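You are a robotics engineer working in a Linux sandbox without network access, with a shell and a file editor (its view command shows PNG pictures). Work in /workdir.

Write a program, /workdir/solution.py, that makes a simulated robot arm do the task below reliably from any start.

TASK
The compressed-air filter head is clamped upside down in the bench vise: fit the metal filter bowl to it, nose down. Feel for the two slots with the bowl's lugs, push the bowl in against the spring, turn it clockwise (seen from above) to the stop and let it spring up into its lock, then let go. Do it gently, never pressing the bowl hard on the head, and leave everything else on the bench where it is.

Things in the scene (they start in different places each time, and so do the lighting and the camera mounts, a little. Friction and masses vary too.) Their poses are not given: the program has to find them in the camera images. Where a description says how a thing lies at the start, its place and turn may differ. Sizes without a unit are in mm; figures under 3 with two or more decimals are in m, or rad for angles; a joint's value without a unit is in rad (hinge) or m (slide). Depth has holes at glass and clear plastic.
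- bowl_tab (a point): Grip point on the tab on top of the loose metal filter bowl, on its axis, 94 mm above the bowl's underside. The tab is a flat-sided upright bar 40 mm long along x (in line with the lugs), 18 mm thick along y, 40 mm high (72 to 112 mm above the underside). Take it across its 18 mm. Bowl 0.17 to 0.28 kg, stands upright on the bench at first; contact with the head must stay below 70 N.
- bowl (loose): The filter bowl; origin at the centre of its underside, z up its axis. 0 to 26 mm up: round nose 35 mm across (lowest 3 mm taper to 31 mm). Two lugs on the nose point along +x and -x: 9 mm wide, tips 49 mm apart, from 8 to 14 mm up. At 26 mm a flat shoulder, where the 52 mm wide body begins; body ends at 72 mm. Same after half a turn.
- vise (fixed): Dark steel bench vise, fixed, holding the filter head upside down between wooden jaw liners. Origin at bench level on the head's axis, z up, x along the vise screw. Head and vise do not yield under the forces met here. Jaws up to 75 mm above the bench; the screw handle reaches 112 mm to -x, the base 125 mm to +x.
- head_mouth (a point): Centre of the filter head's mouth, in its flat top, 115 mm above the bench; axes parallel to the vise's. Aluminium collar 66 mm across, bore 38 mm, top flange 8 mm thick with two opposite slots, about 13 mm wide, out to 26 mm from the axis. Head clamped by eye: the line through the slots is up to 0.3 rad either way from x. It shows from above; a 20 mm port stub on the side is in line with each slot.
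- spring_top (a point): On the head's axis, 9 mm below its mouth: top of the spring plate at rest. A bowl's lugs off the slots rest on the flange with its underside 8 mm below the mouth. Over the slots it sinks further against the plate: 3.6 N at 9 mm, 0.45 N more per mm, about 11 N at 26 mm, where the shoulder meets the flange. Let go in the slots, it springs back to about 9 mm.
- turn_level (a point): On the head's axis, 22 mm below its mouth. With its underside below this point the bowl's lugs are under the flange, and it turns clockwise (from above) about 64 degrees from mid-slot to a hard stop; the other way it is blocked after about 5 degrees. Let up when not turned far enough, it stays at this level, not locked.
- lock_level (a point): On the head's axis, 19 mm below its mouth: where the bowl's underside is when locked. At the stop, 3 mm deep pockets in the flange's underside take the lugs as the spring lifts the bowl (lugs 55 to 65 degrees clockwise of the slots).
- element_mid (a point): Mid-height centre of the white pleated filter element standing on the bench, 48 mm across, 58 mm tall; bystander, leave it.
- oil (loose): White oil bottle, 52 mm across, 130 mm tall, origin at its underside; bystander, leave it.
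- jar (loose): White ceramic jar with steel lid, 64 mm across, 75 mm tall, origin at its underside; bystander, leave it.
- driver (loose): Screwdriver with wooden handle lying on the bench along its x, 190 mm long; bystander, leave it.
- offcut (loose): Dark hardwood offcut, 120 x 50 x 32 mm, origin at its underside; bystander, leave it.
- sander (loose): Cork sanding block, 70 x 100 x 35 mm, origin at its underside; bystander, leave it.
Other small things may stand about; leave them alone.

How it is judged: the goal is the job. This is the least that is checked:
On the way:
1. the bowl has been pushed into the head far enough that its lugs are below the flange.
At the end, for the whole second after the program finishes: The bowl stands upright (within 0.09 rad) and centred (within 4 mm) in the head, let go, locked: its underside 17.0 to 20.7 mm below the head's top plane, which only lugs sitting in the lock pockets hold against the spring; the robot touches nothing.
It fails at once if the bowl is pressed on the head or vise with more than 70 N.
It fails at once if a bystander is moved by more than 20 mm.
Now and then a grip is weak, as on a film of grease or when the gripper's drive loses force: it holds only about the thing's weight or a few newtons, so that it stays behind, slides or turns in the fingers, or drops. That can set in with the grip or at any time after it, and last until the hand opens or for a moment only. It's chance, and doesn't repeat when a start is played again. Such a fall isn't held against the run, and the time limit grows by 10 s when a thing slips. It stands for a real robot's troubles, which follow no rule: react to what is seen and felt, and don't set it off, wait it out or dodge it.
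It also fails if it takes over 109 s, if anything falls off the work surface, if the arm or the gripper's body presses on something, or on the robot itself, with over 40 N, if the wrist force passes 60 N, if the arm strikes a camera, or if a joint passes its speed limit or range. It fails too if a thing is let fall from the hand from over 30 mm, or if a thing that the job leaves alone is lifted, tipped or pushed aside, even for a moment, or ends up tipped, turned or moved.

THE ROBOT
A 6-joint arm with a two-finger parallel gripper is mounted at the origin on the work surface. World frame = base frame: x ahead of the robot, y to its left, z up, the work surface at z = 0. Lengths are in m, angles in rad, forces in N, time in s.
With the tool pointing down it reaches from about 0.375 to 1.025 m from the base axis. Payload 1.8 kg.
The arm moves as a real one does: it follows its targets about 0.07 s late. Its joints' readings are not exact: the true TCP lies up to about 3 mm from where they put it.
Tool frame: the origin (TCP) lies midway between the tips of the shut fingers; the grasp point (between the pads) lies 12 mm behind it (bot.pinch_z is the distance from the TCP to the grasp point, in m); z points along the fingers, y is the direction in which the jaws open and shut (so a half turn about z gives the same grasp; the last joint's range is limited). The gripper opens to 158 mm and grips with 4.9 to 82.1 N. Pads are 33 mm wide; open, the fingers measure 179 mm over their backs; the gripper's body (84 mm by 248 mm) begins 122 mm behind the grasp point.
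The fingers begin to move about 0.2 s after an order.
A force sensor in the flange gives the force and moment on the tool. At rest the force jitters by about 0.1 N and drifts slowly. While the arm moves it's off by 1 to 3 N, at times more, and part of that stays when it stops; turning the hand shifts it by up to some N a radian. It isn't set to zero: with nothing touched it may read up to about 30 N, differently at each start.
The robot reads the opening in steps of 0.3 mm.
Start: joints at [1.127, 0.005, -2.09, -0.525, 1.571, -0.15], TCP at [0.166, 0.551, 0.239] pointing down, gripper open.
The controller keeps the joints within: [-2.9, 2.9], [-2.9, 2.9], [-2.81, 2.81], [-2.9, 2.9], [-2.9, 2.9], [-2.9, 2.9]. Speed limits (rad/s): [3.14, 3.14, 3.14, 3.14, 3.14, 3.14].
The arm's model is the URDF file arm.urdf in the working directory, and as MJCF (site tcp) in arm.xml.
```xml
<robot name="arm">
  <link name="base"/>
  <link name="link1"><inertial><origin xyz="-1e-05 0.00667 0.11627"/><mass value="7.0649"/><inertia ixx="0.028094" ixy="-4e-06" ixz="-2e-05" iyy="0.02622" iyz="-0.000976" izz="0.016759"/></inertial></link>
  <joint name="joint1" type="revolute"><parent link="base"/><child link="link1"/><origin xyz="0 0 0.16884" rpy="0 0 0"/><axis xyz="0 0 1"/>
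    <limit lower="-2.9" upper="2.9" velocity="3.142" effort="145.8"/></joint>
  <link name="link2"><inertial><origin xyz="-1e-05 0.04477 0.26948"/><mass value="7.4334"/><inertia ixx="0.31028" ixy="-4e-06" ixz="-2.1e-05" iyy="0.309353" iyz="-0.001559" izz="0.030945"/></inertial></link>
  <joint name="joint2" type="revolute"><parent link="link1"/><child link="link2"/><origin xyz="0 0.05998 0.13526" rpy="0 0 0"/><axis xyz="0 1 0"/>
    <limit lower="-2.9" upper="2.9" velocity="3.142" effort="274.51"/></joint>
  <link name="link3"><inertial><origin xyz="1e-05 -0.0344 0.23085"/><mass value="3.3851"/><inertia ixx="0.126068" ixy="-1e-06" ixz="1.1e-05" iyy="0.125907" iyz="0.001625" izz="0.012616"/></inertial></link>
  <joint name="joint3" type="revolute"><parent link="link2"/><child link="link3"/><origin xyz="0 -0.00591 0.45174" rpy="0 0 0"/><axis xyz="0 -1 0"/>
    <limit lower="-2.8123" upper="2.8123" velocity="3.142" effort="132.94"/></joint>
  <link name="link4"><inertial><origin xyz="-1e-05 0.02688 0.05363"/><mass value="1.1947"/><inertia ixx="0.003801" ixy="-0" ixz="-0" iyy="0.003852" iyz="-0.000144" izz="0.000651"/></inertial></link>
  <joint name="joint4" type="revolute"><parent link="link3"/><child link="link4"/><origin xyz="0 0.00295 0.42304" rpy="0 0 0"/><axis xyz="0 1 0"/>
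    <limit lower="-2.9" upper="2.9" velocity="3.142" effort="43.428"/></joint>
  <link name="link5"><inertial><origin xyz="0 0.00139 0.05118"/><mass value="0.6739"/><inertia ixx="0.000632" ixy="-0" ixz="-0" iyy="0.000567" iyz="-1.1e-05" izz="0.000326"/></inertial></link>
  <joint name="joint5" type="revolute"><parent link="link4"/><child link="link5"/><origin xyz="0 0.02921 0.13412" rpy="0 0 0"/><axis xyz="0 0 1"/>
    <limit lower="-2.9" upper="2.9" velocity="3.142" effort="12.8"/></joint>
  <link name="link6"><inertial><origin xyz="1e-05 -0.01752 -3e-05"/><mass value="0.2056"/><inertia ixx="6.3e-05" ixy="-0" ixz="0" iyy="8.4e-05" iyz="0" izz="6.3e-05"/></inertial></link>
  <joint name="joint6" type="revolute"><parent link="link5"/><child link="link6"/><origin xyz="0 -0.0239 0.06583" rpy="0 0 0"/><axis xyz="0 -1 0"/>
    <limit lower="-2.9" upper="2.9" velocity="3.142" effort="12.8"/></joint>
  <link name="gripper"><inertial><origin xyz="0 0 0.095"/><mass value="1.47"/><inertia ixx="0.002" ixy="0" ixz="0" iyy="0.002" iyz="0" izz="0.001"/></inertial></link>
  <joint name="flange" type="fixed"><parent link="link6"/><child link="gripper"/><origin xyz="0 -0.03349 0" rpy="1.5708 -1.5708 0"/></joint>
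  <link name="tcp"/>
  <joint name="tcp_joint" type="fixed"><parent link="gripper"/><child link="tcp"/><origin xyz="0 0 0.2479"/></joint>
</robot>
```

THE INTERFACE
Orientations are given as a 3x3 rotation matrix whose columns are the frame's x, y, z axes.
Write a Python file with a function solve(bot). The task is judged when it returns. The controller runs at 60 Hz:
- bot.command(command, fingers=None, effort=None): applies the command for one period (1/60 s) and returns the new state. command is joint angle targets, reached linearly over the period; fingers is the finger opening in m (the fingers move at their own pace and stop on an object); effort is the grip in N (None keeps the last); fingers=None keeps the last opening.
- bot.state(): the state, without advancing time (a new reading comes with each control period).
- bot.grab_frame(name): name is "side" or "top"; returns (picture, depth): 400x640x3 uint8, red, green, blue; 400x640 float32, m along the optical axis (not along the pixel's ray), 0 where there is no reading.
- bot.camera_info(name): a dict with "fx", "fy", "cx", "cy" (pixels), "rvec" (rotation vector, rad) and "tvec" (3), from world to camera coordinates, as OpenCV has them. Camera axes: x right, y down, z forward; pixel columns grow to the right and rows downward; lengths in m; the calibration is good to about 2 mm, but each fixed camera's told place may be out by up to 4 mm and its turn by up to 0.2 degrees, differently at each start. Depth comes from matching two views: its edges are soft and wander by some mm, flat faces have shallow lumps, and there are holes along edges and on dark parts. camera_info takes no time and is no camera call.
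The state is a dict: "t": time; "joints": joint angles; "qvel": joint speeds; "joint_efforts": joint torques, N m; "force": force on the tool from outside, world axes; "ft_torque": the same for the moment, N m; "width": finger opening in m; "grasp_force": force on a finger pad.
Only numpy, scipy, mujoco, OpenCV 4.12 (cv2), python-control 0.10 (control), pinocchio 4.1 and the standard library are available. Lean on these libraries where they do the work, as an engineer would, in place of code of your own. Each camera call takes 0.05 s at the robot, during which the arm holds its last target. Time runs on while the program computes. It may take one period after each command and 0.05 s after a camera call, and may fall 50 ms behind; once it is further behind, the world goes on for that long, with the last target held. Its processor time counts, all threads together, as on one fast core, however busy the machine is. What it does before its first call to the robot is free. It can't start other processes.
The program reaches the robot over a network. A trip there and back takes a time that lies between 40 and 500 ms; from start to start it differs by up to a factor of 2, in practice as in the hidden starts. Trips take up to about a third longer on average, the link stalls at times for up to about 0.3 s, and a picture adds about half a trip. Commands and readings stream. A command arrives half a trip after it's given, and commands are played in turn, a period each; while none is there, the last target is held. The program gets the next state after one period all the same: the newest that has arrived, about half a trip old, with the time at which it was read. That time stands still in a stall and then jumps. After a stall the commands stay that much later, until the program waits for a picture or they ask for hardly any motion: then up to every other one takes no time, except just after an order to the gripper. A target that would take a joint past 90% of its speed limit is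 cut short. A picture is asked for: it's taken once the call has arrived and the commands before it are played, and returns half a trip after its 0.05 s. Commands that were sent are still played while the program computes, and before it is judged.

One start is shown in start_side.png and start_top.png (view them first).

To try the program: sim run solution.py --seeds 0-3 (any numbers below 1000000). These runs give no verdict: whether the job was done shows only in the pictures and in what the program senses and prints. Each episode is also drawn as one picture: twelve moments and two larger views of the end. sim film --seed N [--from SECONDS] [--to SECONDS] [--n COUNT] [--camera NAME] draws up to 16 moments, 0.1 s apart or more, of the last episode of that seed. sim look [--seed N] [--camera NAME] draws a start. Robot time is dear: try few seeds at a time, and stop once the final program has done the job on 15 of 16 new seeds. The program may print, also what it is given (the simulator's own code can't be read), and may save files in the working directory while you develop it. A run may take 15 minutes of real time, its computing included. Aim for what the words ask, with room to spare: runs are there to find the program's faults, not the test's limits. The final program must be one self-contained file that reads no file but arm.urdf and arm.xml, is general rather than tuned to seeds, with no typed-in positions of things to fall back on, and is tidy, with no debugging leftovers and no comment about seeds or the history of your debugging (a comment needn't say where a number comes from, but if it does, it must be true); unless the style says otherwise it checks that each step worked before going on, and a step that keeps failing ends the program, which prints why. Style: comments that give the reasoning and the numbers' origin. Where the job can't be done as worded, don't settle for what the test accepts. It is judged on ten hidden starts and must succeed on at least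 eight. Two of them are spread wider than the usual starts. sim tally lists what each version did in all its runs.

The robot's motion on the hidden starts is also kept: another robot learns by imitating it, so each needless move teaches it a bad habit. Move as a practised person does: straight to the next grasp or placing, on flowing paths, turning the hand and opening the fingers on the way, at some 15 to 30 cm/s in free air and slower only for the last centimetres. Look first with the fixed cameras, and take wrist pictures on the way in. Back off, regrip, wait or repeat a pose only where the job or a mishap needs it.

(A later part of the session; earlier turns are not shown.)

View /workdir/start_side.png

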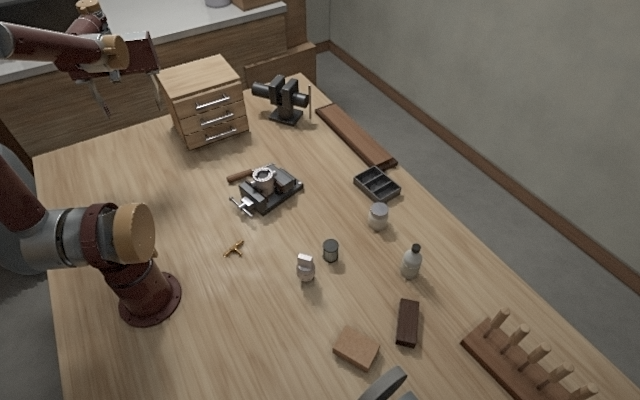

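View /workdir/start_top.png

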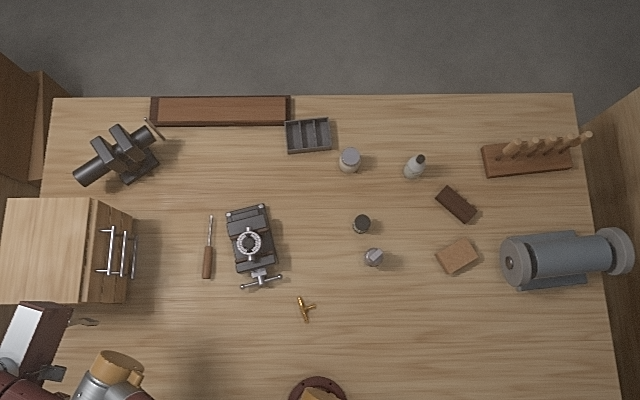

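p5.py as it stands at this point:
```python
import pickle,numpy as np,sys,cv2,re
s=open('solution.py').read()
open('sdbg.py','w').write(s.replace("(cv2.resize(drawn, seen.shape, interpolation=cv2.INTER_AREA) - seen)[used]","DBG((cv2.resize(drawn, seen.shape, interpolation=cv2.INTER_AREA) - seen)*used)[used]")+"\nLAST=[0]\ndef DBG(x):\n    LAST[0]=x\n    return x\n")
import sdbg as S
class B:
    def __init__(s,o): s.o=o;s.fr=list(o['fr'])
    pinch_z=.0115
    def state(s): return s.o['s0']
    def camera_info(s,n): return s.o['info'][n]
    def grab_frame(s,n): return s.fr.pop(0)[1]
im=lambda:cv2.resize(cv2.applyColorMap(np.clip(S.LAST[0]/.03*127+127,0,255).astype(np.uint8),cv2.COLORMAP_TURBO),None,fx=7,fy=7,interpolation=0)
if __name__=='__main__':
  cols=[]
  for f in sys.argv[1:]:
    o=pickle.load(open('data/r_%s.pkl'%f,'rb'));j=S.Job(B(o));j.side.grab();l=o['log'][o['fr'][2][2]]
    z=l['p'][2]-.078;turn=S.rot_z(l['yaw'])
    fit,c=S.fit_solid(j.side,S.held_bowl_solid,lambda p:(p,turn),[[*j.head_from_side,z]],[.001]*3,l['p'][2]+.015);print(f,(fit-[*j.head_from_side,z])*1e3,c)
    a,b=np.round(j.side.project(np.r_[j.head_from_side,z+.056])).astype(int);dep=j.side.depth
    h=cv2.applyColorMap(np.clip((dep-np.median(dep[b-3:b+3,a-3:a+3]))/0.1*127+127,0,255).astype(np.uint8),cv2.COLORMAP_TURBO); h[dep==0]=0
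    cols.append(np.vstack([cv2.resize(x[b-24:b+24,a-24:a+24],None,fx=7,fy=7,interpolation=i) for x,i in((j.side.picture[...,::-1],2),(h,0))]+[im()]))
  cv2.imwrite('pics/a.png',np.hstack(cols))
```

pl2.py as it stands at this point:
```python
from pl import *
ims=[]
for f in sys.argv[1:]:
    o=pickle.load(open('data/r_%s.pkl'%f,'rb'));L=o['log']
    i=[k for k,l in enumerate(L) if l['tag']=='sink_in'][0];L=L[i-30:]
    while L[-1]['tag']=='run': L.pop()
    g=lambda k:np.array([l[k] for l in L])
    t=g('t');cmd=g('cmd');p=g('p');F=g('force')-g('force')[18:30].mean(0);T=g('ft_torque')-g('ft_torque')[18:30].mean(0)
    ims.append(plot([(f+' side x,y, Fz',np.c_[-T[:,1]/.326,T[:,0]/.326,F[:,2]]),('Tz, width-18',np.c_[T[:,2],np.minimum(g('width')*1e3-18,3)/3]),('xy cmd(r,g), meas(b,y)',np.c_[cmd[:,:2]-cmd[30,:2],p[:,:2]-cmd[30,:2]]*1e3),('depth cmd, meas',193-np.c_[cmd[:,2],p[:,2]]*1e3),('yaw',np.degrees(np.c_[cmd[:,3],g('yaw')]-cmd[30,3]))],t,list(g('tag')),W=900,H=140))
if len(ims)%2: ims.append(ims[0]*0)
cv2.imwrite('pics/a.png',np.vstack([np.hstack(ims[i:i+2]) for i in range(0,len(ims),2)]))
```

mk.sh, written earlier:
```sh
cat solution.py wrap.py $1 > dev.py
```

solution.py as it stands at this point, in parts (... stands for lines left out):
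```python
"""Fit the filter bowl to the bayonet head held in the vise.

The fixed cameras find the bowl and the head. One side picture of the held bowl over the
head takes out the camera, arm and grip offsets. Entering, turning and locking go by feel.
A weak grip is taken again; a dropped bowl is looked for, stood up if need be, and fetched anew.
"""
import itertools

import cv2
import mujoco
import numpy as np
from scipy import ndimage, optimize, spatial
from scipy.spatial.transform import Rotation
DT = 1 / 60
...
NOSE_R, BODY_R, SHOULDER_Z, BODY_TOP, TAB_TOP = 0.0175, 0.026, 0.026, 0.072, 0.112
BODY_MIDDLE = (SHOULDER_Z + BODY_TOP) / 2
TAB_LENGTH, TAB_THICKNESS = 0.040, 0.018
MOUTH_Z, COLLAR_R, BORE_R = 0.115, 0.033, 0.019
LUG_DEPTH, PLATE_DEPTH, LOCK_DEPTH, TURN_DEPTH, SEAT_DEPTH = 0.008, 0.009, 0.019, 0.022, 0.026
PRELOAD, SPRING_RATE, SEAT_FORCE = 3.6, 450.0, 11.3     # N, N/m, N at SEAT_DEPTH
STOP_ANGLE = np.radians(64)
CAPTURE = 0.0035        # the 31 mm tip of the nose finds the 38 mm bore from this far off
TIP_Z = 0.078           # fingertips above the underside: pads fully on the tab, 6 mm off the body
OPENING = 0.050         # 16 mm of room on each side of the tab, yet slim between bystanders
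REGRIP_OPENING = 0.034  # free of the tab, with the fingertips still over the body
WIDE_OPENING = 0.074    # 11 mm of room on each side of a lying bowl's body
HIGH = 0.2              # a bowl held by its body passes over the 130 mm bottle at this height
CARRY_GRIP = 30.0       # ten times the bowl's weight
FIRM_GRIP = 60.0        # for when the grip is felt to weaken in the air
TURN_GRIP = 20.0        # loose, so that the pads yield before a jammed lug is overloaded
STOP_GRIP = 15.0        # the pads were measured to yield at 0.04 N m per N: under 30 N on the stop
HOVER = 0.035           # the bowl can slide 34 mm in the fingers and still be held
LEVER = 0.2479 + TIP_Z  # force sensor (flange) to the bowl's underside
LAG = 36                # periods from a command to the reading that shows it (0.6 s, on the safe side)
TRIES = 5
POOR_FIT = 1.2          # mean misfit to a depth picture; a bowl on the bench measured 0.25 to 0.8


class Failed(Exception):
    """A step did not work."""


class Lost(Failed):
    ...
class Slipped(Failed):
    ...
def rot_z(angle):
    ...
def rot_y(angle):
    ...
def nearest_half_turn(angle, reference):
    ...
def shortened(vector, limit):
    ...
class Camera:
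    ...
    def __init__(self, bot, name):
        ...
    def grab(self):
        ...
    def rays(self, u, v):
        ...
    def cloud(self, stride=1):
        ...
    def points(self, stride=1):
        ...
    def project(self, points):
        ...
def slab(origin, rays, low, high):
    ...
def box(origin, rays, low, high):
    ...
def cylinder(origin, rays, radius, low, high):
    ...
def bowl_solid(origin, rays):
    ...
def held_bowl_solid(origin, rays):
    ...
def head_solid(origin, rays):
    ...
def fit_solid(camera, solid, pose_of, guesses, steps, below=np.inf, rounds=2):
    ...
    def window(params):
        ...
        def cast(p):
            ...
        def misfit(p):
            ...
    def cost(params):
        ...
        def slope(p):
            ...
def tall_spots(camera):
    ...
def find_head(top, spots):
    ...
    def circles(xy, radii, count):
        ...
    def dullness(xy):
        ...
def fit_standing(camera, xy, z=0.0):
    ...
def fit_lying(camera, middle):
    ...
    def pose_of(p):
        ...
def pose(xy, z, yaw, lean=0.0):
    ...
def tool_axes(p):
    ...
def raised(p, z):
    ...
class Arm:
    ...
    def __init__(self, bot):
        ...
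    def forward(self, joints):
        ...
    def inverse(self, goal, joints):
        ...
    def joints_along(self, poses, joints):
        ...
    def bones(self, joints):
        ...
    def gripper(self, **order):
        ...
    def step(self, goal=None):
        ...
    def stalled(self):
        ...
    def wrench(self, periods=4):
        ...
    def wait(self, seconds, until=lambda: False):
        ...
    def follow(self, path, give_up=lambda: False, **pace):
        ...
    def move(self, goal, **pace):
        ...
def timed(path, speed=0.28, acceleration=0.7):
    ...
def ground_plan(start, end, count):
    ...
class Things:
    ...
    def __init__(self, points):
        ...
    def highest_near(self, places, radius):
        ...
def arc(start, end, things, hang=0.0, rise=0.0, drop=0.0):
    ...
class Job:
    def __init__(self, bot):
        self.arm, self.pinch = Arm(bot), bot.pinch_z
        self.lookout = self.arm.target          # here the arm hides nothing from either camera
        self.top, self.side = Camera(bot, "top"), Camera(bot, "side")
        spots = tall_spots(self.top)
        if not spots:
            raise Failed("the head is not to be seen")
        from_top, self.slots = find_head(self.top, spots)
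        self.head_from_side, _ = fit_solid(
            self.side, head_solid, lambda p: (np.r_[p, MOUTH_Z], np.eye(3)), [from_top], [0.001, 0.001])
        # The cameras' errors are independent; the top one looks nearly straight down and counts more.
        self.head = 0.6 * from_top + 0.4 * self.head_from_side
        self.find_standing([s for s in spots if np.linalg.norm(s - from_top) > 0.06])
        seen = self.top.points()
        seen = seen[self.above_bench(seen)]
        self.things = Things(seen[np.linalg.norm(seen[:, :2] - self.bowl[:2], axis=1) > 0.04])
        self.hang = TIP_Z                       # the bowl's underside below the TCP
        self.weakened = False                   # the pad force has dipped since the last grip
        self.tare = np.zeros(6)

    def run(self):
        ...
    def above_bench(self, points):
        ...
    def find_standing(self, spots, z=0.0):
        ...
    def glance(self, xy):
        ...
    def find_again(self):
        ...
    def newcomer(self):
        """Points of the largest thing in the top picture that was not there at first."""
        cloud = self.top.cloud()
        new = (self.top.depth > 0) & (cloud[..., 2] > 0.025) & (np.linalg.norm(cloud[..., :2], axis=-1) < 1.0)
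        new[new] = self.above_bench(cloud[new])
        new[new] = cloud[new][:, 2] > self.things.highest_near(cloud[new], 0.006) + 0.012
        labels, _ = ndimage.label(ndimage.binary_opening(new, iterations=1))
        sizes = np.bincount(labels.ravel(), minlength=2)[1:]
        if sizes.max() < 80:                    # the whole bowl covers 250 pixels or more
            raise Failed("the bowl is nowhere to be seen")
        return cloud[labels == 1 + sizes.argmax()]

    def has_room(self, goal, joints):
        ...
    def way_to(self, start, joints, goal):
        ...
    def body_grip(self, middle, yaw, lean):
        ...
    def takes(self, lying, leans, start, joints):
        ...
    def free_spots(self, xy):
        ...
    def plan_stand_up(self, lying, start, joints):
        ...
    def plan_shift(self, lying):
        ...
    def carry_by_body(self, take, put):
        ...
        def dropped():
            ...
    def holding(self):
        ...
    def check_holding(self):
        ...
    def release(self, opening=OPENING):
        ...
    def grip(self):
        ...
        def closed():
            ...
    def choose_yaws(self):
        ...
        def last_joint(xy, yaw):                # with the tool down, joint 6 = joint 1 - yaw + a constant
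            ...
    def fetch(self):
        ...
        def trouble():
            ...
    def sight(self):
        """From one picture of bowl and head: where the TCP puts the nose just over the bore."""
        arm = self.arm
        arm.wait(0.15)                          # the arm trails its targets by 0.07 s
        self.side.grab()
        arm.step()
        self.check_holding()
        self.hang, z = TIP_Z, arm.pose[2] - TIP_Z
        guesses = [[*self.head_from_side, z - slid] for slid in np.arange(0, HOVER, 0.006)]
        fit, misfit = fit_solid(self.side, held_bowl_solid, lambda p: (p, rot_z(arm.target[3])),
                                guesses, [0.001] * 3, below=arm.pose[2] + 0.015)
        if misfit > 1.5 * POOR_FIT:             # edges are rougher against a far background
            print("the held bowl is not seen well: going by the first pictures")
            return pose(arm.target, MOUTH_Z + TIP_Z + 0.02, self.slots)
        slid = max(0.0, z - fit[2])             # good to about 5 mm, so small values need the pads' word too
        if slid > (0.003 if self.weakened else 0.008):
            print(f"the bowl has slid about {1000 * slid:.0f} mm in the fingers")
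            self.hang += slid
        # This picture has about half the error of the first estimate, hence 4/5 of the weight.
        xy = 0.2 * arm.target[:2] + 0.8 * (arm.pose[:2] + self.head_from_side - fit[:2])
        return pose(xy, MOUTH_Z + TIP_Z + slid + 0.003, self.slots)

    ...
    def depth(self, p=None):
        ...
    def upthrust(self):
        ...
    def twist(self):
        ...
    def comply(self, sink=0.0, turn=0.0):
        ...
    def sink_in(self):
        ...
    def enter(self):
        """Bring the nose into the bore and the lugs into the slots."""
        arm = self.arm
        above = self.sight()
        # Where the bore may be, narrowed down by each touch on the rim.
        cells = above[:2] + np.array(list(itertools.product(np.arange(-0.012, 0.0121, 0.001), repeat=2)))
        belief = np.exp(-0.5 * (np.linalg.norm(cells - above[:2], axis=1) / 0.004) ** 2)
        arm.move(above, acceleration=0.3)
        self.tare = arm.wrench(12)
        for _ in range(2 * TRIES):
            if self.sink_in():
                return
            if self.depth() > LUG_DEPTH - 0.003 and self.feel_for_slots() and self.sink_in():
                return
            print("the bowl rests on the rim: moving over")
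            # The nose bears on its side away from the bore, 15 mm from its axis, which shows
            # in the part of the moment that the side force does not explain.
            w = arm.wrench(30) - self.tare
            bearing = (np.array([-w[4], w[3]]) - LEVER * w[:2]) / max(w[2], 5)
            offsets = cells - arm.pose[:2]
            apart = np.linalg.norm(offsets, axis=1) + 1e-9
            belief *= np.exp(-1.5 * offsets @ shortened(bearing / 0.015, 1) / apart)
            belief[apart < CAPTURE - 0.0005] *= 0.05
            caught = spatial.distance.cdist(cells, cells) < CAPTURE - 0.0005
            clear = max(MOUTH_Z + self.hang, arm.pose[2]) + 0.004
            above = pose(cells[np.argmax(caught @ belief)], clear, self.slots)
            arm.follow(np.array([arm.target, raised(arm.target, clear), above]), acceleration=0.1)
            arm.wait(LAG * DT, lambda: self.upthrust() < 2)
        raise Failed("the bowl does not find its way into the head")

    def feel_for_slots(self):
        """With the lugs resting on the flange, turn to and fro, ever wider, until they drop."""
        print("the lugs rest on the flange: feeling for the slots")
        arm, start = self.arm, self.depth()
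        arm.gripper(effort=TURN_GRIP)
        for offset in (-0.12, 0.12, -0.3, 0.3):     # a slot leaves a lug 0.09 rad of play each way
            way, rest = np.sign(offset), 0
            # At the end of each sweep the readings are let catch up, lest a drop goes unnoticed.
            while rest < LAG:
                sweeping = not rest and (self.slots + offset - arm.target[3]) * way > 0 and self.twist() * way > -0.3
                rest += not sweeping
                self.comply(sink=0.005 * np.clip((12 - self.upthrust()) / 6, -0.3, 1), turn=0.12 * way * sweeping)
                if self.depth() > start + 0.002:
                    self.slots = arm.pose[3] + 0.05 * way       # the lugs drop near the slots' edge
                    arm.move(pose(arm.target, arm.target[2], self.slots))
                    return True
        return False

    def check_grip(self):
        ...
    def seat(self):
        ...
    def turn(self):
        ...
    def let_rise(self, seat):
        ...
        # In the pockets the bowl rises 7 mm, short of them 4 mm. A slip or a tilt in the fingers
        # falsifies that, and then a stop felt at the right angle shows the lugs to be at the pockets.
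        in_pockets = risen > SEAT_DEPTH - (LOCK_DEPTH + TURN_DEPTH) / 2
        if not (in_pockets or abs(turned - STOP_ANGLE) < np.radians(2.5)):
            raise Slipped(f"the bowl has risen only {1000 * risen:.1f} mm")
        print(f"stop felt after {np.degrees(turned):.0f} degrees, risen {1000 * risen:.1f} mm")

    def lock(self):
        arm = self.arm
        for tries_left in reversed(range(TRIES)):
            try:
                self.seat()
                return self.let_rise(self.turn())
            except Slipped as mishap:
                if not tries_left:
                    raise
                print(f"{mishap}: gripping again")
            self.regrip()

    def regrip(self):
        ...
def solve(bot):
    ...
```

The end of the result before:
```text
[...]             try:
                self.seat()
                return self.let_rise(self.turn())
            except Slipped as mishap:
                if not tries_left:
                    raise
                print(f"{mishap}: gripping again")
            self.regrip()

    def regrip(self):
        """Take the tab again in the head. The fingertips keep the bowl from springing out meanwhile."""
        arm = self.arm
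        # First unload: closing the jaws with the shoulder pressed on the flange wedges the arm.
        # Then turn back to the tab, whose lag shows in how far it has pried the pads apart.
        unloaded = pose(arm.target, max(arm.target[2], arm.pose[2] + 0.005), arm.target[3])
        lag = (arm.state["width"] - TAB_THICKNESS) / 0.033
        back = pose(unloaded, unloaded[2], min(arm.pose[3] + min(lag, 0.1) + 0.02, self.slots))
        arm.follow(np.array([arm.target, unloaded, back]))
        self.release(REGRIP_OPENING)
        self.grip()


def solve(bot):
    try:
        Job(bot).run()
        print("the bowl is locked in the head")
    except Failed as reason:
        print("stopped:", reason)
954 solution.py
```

```bash
cd /workdir; python3 - <<'E'
s=open('solution.py').read()
def R(a,b):
    global s
    assert a in s,a
    s=s.replace(a,b)
R('''The fixed cameras find the bowl and the head. One side picture of the held bowl over the
head takes out the camera, arm and grip offsets. Entering, turning and locking go by feel.''','''The fixed cameras find the bowl and the head. One more side picture, of the held bowl over the
head, takes out the camera's, arm's and grip's offsets. Entering, turning and locking go by feel.''')
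R("measured 0.25 to 0.8","measured about 0.2 to 0.8")
R("# here the arm hides nothing from either camera","# here the arm leaves the work area in both cameras' view")
R("covers 250 pixels or more","covers some 250 pixels or more")
R('"""From one picture of bowl and head: where the TCP puts the nose just over the bore."""','"""The pose that has the nose just over the bore, from where the side camera sees the two."""')
R("# This picture has about half the error of the first estimate, hence 4/5 of the weight.","# Camera, arm and grip offsets cancel between the two side views, so they get most of the weight.")
R('''    def lock(self):
        arm = self.arm
''','''    def lock(self):
''')
R('''        arm.move(above, acceleration=0.3)
''','''        # After a weak grip the bowl may yet drop in, and the shut fingers must not strike its tab.
        doubtful = self.weakened or arm.state["grasp_force"] < 0.85 * CARRY_GRIP
        arm.follow(np.array([arm.target, above]), lambda: not self.holding(),
                   speed=0.015 if doubtful else 0.15, acceleration=0.3)
''')
R("# At the end of each sweep the readings are let catch up, lest a drop goes unnoticed.","# Each sweep ends with a rest until the readings have caught up, so that no drop is missed.")
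open('solution.py','w').write(s)
E
sim run solution.py --seeds 100-107
```

```text
seed 100: ran (25.9 s, 0.85 s of it while the program computed)
  peaks (forces smoothed over 0.04 s; joint_speed as a share of its limit): {'wrist_N': 19.03, 'joint_speed': 0.19}
  printed:
    stop felt after 64 degrees, risen 6.9 mm
    the bowl is locked in the head
seed 101: ran (43.4 s, 0.77 s of it while the program computed)
  peaks (forces smoothed over 0.04 s; joint_speed as a share of its limit): {'wrist_N': 20.68, 'joint_speed': 0.27}
  printed:
    the bowl sticks after 59 degrees: gripping again
    the bowl sticks after 58 degrees: gripping again
    the bowl sticks after 59 degrees: gripping again
    the bowl sticks after 58 degrees: gripping again
    stopped: the bowl sticks after 59 degrees
seed 102: ran (25.82 s, 0.81 s of it while the program computed)
  peaks (forces smoothed over 0.04 s; joint_speed as a share of its limit): {'wrist_N': 18.49, 'joint_speed': 0.52}
  printed:
    stop felt after 64 degrees, risen 7.1 mm
    the bowl is locked in the head
seed 103: ran (27.42 s, 0.75 s of it while the program computed)
  peaks (forces smoothed over 0.04 s; joint_speed as a share of its limit): {'wrist_N': 17.04, 'joint_speed': 0.19}
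  printed:
    stop felt after 66 degrees, risen 7.1 mm
    the bowl is locked in the head
seed 104: ran (26.28 s, 0.63 s of it while the program computed)
  peaks (forces smoothed over 0.04 s; joint_speed as a share of its limit): {'wrist_N': 18.69, 'joint_speed': 0.48}
  printed:
    stop felt after 65 degrees, risen 7.0 mm
    the bowl is locked in the head
seed 105: ran (26.61 s, 0.74 s of it while the program computed)
  peaks (forces smoothed over 0.04 s; joint_speed as a share of its limit): {'wrist_N': 26.37, 'joint_speed': 0.3}
  printed:
    stop felt after 66 degrees, risen 4.2 mm
    the bowl is locked in the head
seed 106: ran (26.4 s, 0.64 s of it while the program computed)
  peaks (forces smoothed over 0.04 s; joint_speed as a share of its limit): {'wrist_N': 19.69, 'joint_speed': 0.44}
  printed:
    stop felt after 65 degrees, risen 7.0 mm
    the bowl is locked in the head
seed 107: ran (35.98 s, 0.75 s of it while the program computed)
  peaks (forces smoothed over 0.04 s; joint_speed as a share of its limit): {'wrist_N': 19.03, 'joint_speed': 0.24}
  printed:
    the bowl rests on the rim: moving over
    the bowl rests on the rim: moving over
    the bowl rests on the rim: moving over
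    stop felt after 64 degrees, risen 7.1 mm
    the bowl is locked in the head
seed 100 drawn, picture: /workdir/pics/film_48_100.png
seed 101 drawn, picture: /workdir/pics/film_48_101.png
seed 102 drawn, picture: /workdir/pics/film_48_102.png
seed 103 drawn, picture: /workdir/pics/film_48_103.png
seed 104 drawn, picture: /workdir/pics/film_48_104.png
seed 105 drawn, picture: /workdir/pics/film_48_105.png
seed 106 drawn, picture: /workdir/pics/film_48_106.png
seed 107 drawn, picture: /workdir/pics/film_48_107.png
8 run
```

```bash
cd /workdir; sh mk.sh touch.py; sim run dev.py --seeds 101,105,107 > o.txt; cat o.txt; ids=$(grep -o 'r_[0-9]*' o.txt | cut -c3-); python3 p5.py $ids; cp pics/a.png pics/b.png; python3 pl2.py $ids
```

View /workdir/pics/a.png

View /workdir/pics/b.png

```text
seed 101: ran (42.5 s, 0.88 s of it while the program computed)
  peaks (forces smoothed over 0.04 s; joint_speed as a share of its limit): {'wrist_N': 18.86, 'joint_speed': 0.27}
  printed:
    18.0 the bowl sticks after 59 degrees: gripping again
    24.2 the bowl sticks after 59 degrees: gripping again
    30.9 the bowl sticks after 59 degrees: gripping again
    36.1 the bowl sticks after 61 degrees: gripping again
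    41.0 stopped: the bowl sticks after 61 degrees
    41.0 /workdir/data/r_31044.pkl
seed 105: ran (32.23 s, 0.78 s of it while the program computed)
  peaks (forces smoothed over 0.04 s; joint_speed as a share of its limit): {'wrist_N': 25.19, 'joint_speed': 0.3}
  printed:
    23.5 stop felt after 66 degrees, risen 6.9 mm
    30.0 TOUCH depth 19.6; seat tcp depth 25.4
    30.6 the bowl is locked in the head
    30.6 /workdir/data/r_31045.pkl
seed 107: ran (41.65 s, 0.82 s of it while the program computed)
  peaks (forces smoothed over 0.04 s; joint_speed as a share of its limit): {'wrist_N': 19.13, 'joint_speed': 0.25}
  printed:
    12.2 the bowl rests on the rim: moving over
    15.9 the bowl rests on the rim: moving over
    19.6 the bowl rests on the rim: moving over
    32.8 stop felt after 64 degrees, risen 7.1 mm
    39.3 TOUCH depth 19.6; seat tcp depth 25.3
    39.9 the bowl is locked in the head
    39.9 /workdir/data/r_31047.pkl
seed 101 drawn, picture: /workdir/pics/film_51_101.png
seed 105 drawn, picture: /workdir/pics/film_51_105.png
seed 107 drawn, picture: /workdir/pics/film_51_107.png
3 run
31044 [-0.09946348  0.53040568 -0.92280507] 0.7490620615364606
31045 [ 0.27543851 -3.61699089 -2.45844926] 0.6350437390922924
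31047 [-1.56576328 -1.26224483 -1.56059557] 0.5680783234214928
```

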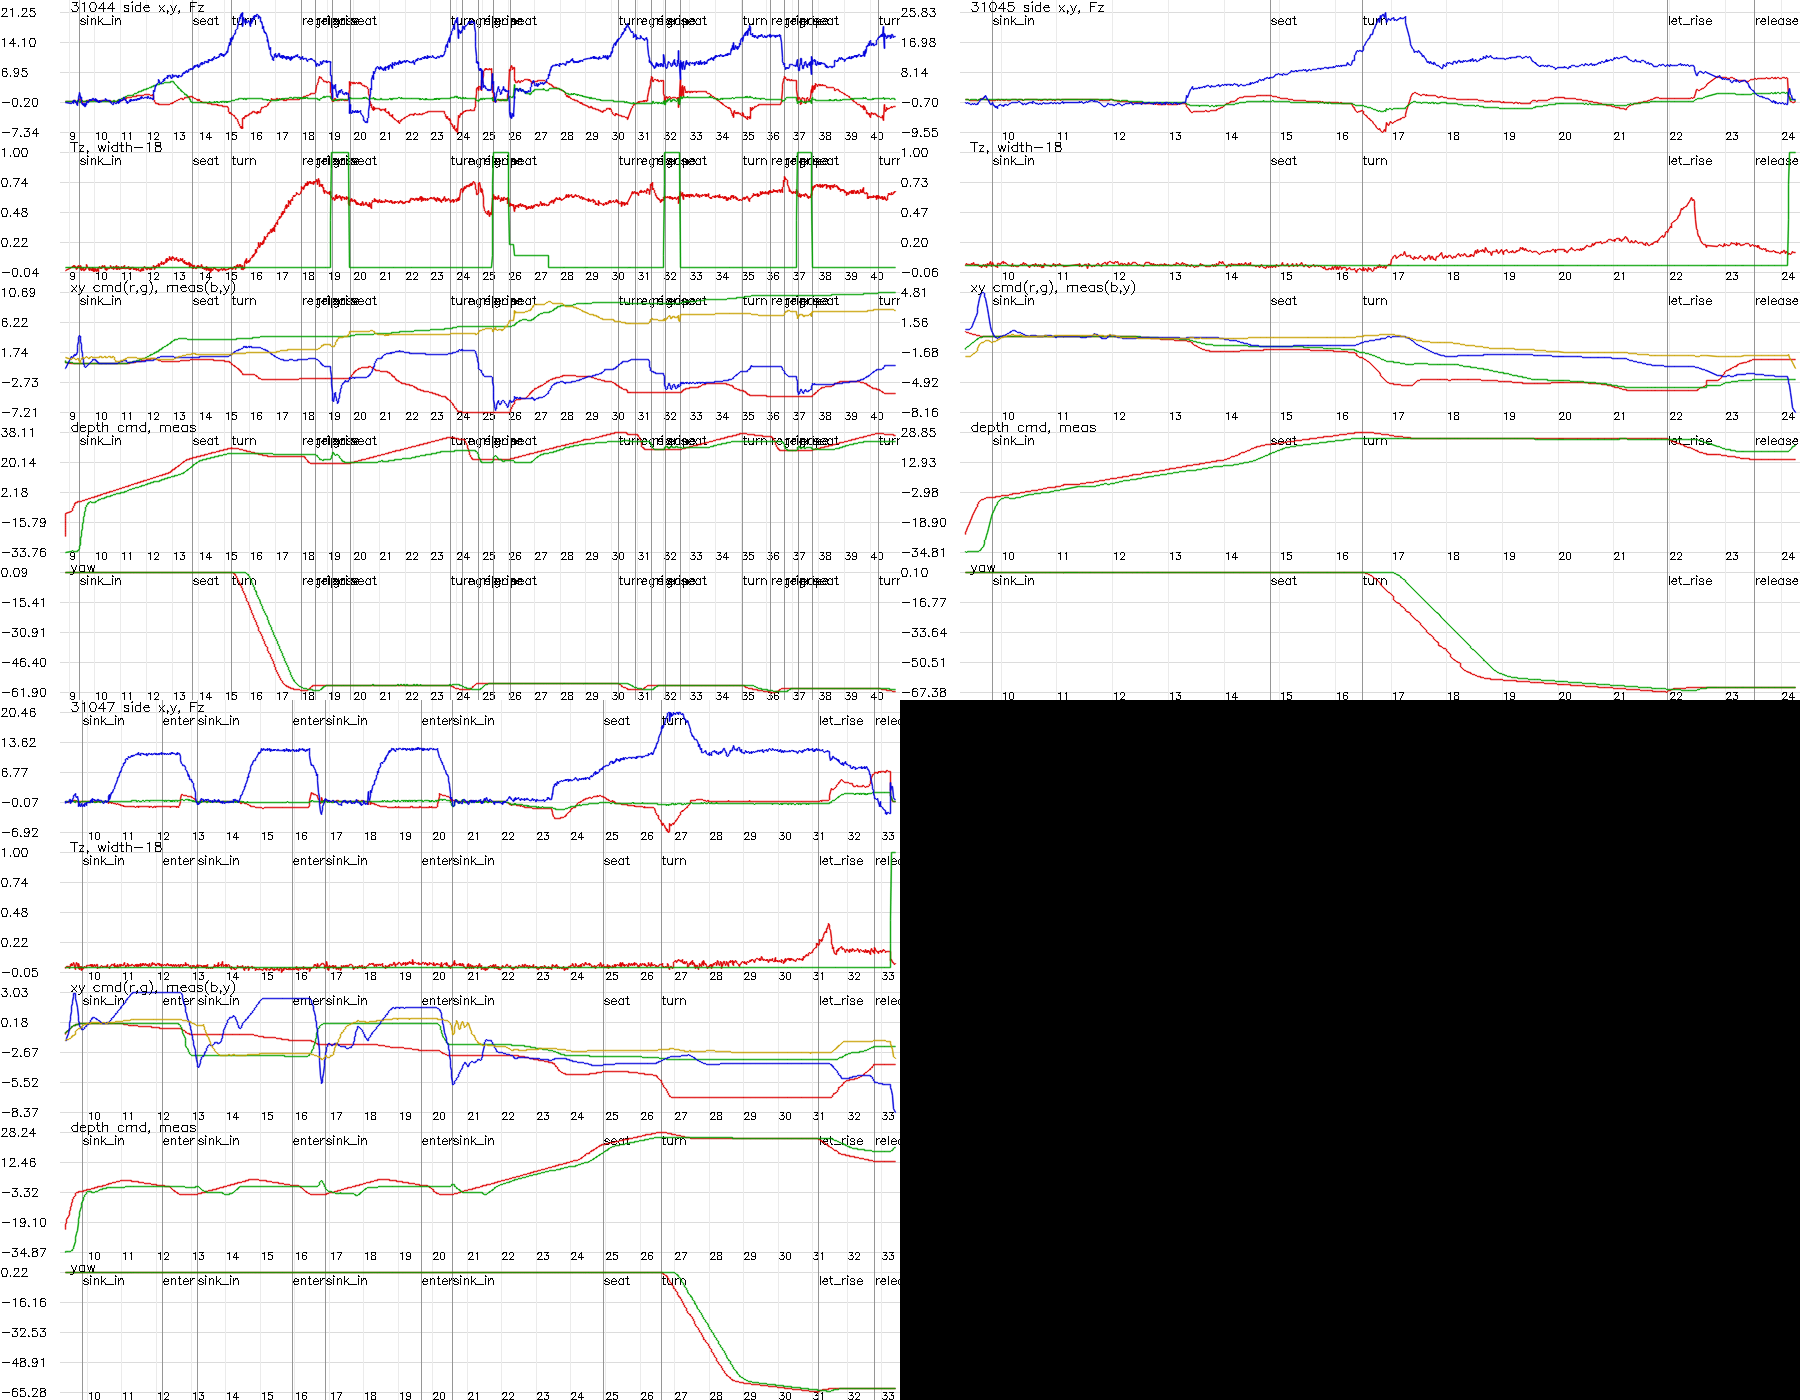

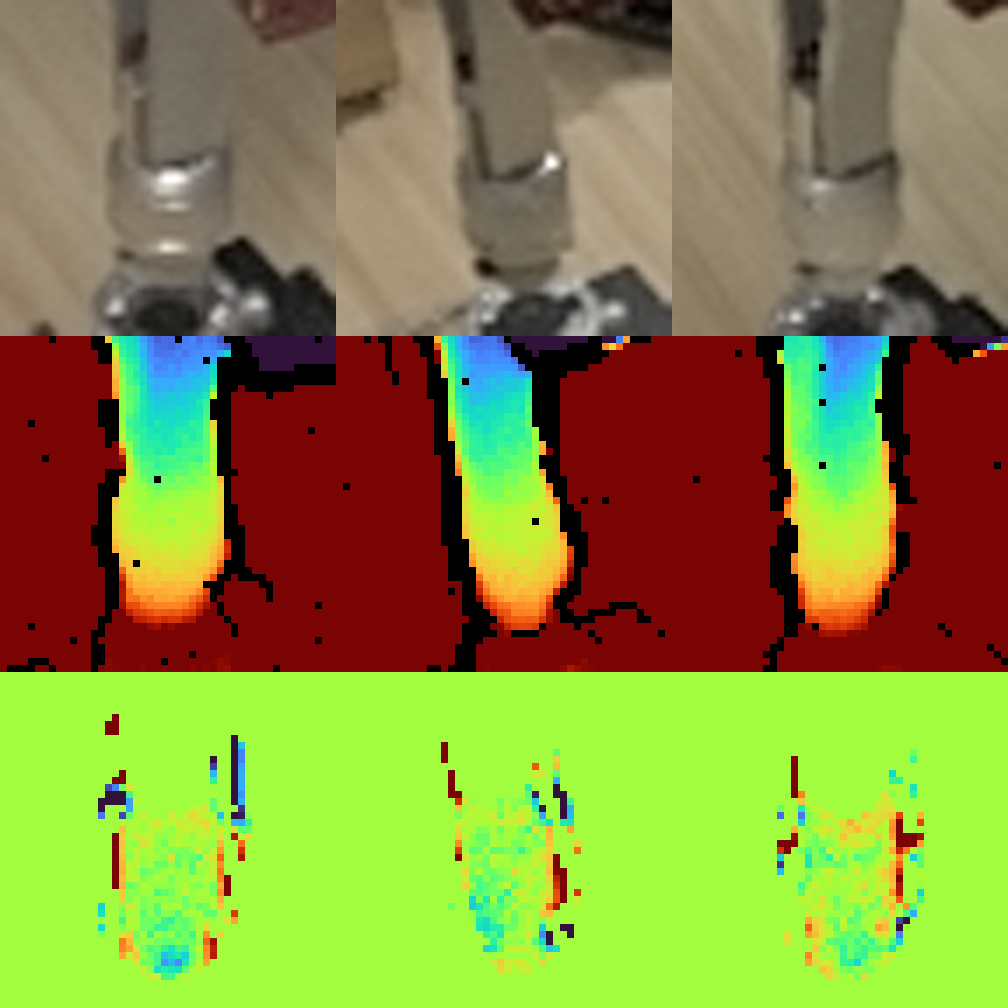

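```bash
cd /workdir; cat > p9.py <<'E'
from p5 import *
import glob
np.set_printoptions(precision=1,suppress=True,linewidth=200)
E=[]
for f in sorted(glob.glob('data/r_*.pkl')):
    o=pickle.load(open(f,'rb'));L=o['log'];tags=[l['tag'] for l in L]
    if 'turn' not in tags or 'sink_in' not in tags: continue
    it=tags.index('turn');
    fr=[x for x in o['fr'][2:] if x[2]<it][-1]
    i0=fr[2]+tags[fr[2]:].index('sink_in')
    # nose centre proxy: hand position once the bowl is 6..16 mm in, or just before that
    seg=[l['p'][:2] for l in L[i0:it] if .177<l['p'][2]<.187];tr=np.mean(seg[-60:],0)
    j=S.Job(B(o));j.side.picture,j.side.depth=fr[1];l=L[fr[2]];z=l['p'][2]-.078
    fit,c=S.fit_solid(j.side,S.held_bowl_solid,lambda p:(p,S.rot_z(l['yaw'])),[[*j.head_from_side,z]],[.001]*3,l['p'][2]+.015)
    sight=l['p'][:2]+j.head_from_side-fit[:2]; top=S.find_head(j.top,S.tall_spots(j.top))[0]
    Tz=np.array([l['ft_torque'][2] for l in L]);dr=Tz[it+150]-Tz[it] if it+150<len(L) else 0
    out=''
    tare=np.mean([np.r_[l['force'],l['ft_torque']] for l in L[i0-12:i0]],0);st=i0
    for k in range(i0,it):
        if tags[k]=='sink_in' and tags[k-1]!='sink_in': st=k
        if tags[k]=='enter' and tags[k-1]=='sink_in' and L[k]['p'][2]>.19:
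            w=np.mean([np.r_[l['force'],l['ft_torque']] for l in L[k-30:k]],0)-tare
            b=(np.array([-w[4],w[3]])-.326*w[:2])/w[2];out+=' | off %s bear %s'%((L[st]['cmd'][:2]-tr)*1e3,b*1e3)
    print(f[7:-4],'top',(top-tr)*1e3,'prior',(j.head-tr)*1e3,'sight',(sight-tr)*1e3,'aim',(L[i0]['cmd'][:2]-tr)*1e3,round(dr,2),out);E.append(np.r_[top-tr,j.head-tr,sight-tr]*1e3)
print(np.mean(E,0),np.std(E,0))
E
python3 p9.py
```

```text
10271 top [-2.6 -4.2] prior [-4.4 -3.1] sight [0.3 0.5] aim [-0.6 -0.1] -0.13 
13292 top [-0.8 -4.5] prior [-0.5 -4.4] sight [-3.3  1. ] aim [-2.5  0.1] -0.05 
13918 top [ 1.2 -2.5] prior [-0.6 -0.6] sight [-0.6 -0.1] aim [-0.6 -0.3] 0.22 
13919 top [-1.7  3. ] prior [-2.2  2.5] sight [ 0.9 -0.7] aim [ 0.  -0.7] 0.36 
16047 top [3.5 3.5] prior [3.6 2.1] sight [3.4 1.4] aim [-1.6  4.7] 0.05  | off [-1.6  4.7] bear [9.  8.1]
16048 top [ 1.2 -1.7] prior [-1.  -1.7] sight [-1.1 -0.7] aim [ 2.5 -5.7] -0.01  | off [ 2.5 -5.7] bear [22.1  8.5] | off [ 0.5 -6.7] bear [10.4 -4.2]
16049 top [ 4.6 -3.2] prior [ 4.8 -2.8] sight [2.9 0.4] aim [-2.5  1.3] 0.35  | off [-2.5 -3.7] bear [ -8.6 -13. ]
17958 top [0.8 1.8] prior [ 0.3 -0.4] sight [-0.8 -0.3] aim [-0.6 -0.3] -0.18 
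18603 top [ 1. -4.] prior [ 0.7 -0.9] sight [-0.2  0.5] aim [-0.   0.2] -0.14 
19495 top [0.9 3.4] prior [1. 2.] sight [1.3 0.6] aim [-3.6  4.5] 0.14  | off [-3.6  4.5] bear [3.4 8.3]
19496 top [ 2.4 -2.1] prior [ 0.3 -2.1] sight [ 0.5 -0.6] aim [ 4.  -5.7] -0.02  | off [ 4.  -5.7] bear [21.6  7.3] | off [ 2.  -6.7] bear [14.6  0.2] | off [ 1.  -6.7] bear [10.6 -8.6]
19498 top [ 3.4 -3.3] prior [ 3.6 -2.9] sight [1.  2.1] aim [-4.4  2.5] -0.04  | off [-4.4  2.5] bear [-9.5  3.4]
21067 top [3.3 0.1] prior [ 0.7 -0.5] sight [-0.3  1.8] aim [-0.6  0. ] -0.03 
21772 top [3.6 0.7] prior [ 1.9 -0.2] sight [-1.2 -0.1] aim [-0.6 -0.2] -0.01 
22459 top [-3.  -4.8] prior [-3.1 -2.8] sight [-0.7  0.5] aim [-0.9  0.1] -0.0 
22460 top [ 3.1 -0.2] prior [ 2.4 -1.4] sight [-0.9  0.3] aim [-0.2  0.3] 0.0 
23737 top [ 2.8 -2.4] prior [ 3. -2.] sight [-1.   1.4] aim [-6.1  2.4] -0.14 
24272 top [ 5.9 -4.6] prior [ 5.2 -4. ] sight [ 2.1 -0.3] aim [ 2.8 -1.4] -0.13  | off [ 2.8 -1.4] bear [26.6 -9.9]
24273 top [0.  1.7] prior [-0.6  0. ] sight [-0.5 -0.3] aim [-0.5  0. ] 0.0 
31044 top [-0.1  1.3] prior [-0.5 -0.1] sight [-1.3 -1.4] aim [-1.  -0.9] 0.65 
31045 top [3.7 0.8] prior [ 1.4 -1.9] sight [0.4 0.9] aim [0.6 0.2] 0.18 
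31047 top [ 1.7 -1.8] prior [2.1 1. ] sight [2.9 1.5] aim [3.7 2.6] 0.02  | off [3.7 2.6] bear [ 4.2 12.1] | off [ 2.7 -0.4] bear [  9.7 -15.7] | off [1.7 2.6] bear [ 6.  21.5]
6493 top [ 2.7 -4.4] prior [ 2.5 -4.8] sight [-1.1  1.1] aim [-0.5 -0.1] 0.09 
6495 top [ 0.2 -1.5] prior [-1.2 -0.4] sight [-1.3 -0.7] aim [-1.3 -0.6] 0.04 
6497 top [ 1.2 -1. ] prior [ 1.2 -0.4] sight [-0.6  0.1] aim [-0.3 -0.3] -0.24 
6499 top [-2.1  0.8] prior [-0.5 -0.4] sight [ 1.7 -4.1] aim [-0.5 -0.4] 0.05 
6889 top [ 0.5 -4.2] prior [-1.4 -5.7] sight [ 0.7 -0.3] aim [-1.4 -5.7] 0.01  | off [-1.4 -5.7] bear [  3.9 -12. ]
6935 top [2.7 0.1] prior [-0.3 -1.4] sight [-0.8  0.1] aim [-0.7 -0.2] 0.07 
[ 1.4 -1.2  0.7 -1.3  0.1  0.2] [2.2 2.6 2.2 2.  1.5 1.2]
```

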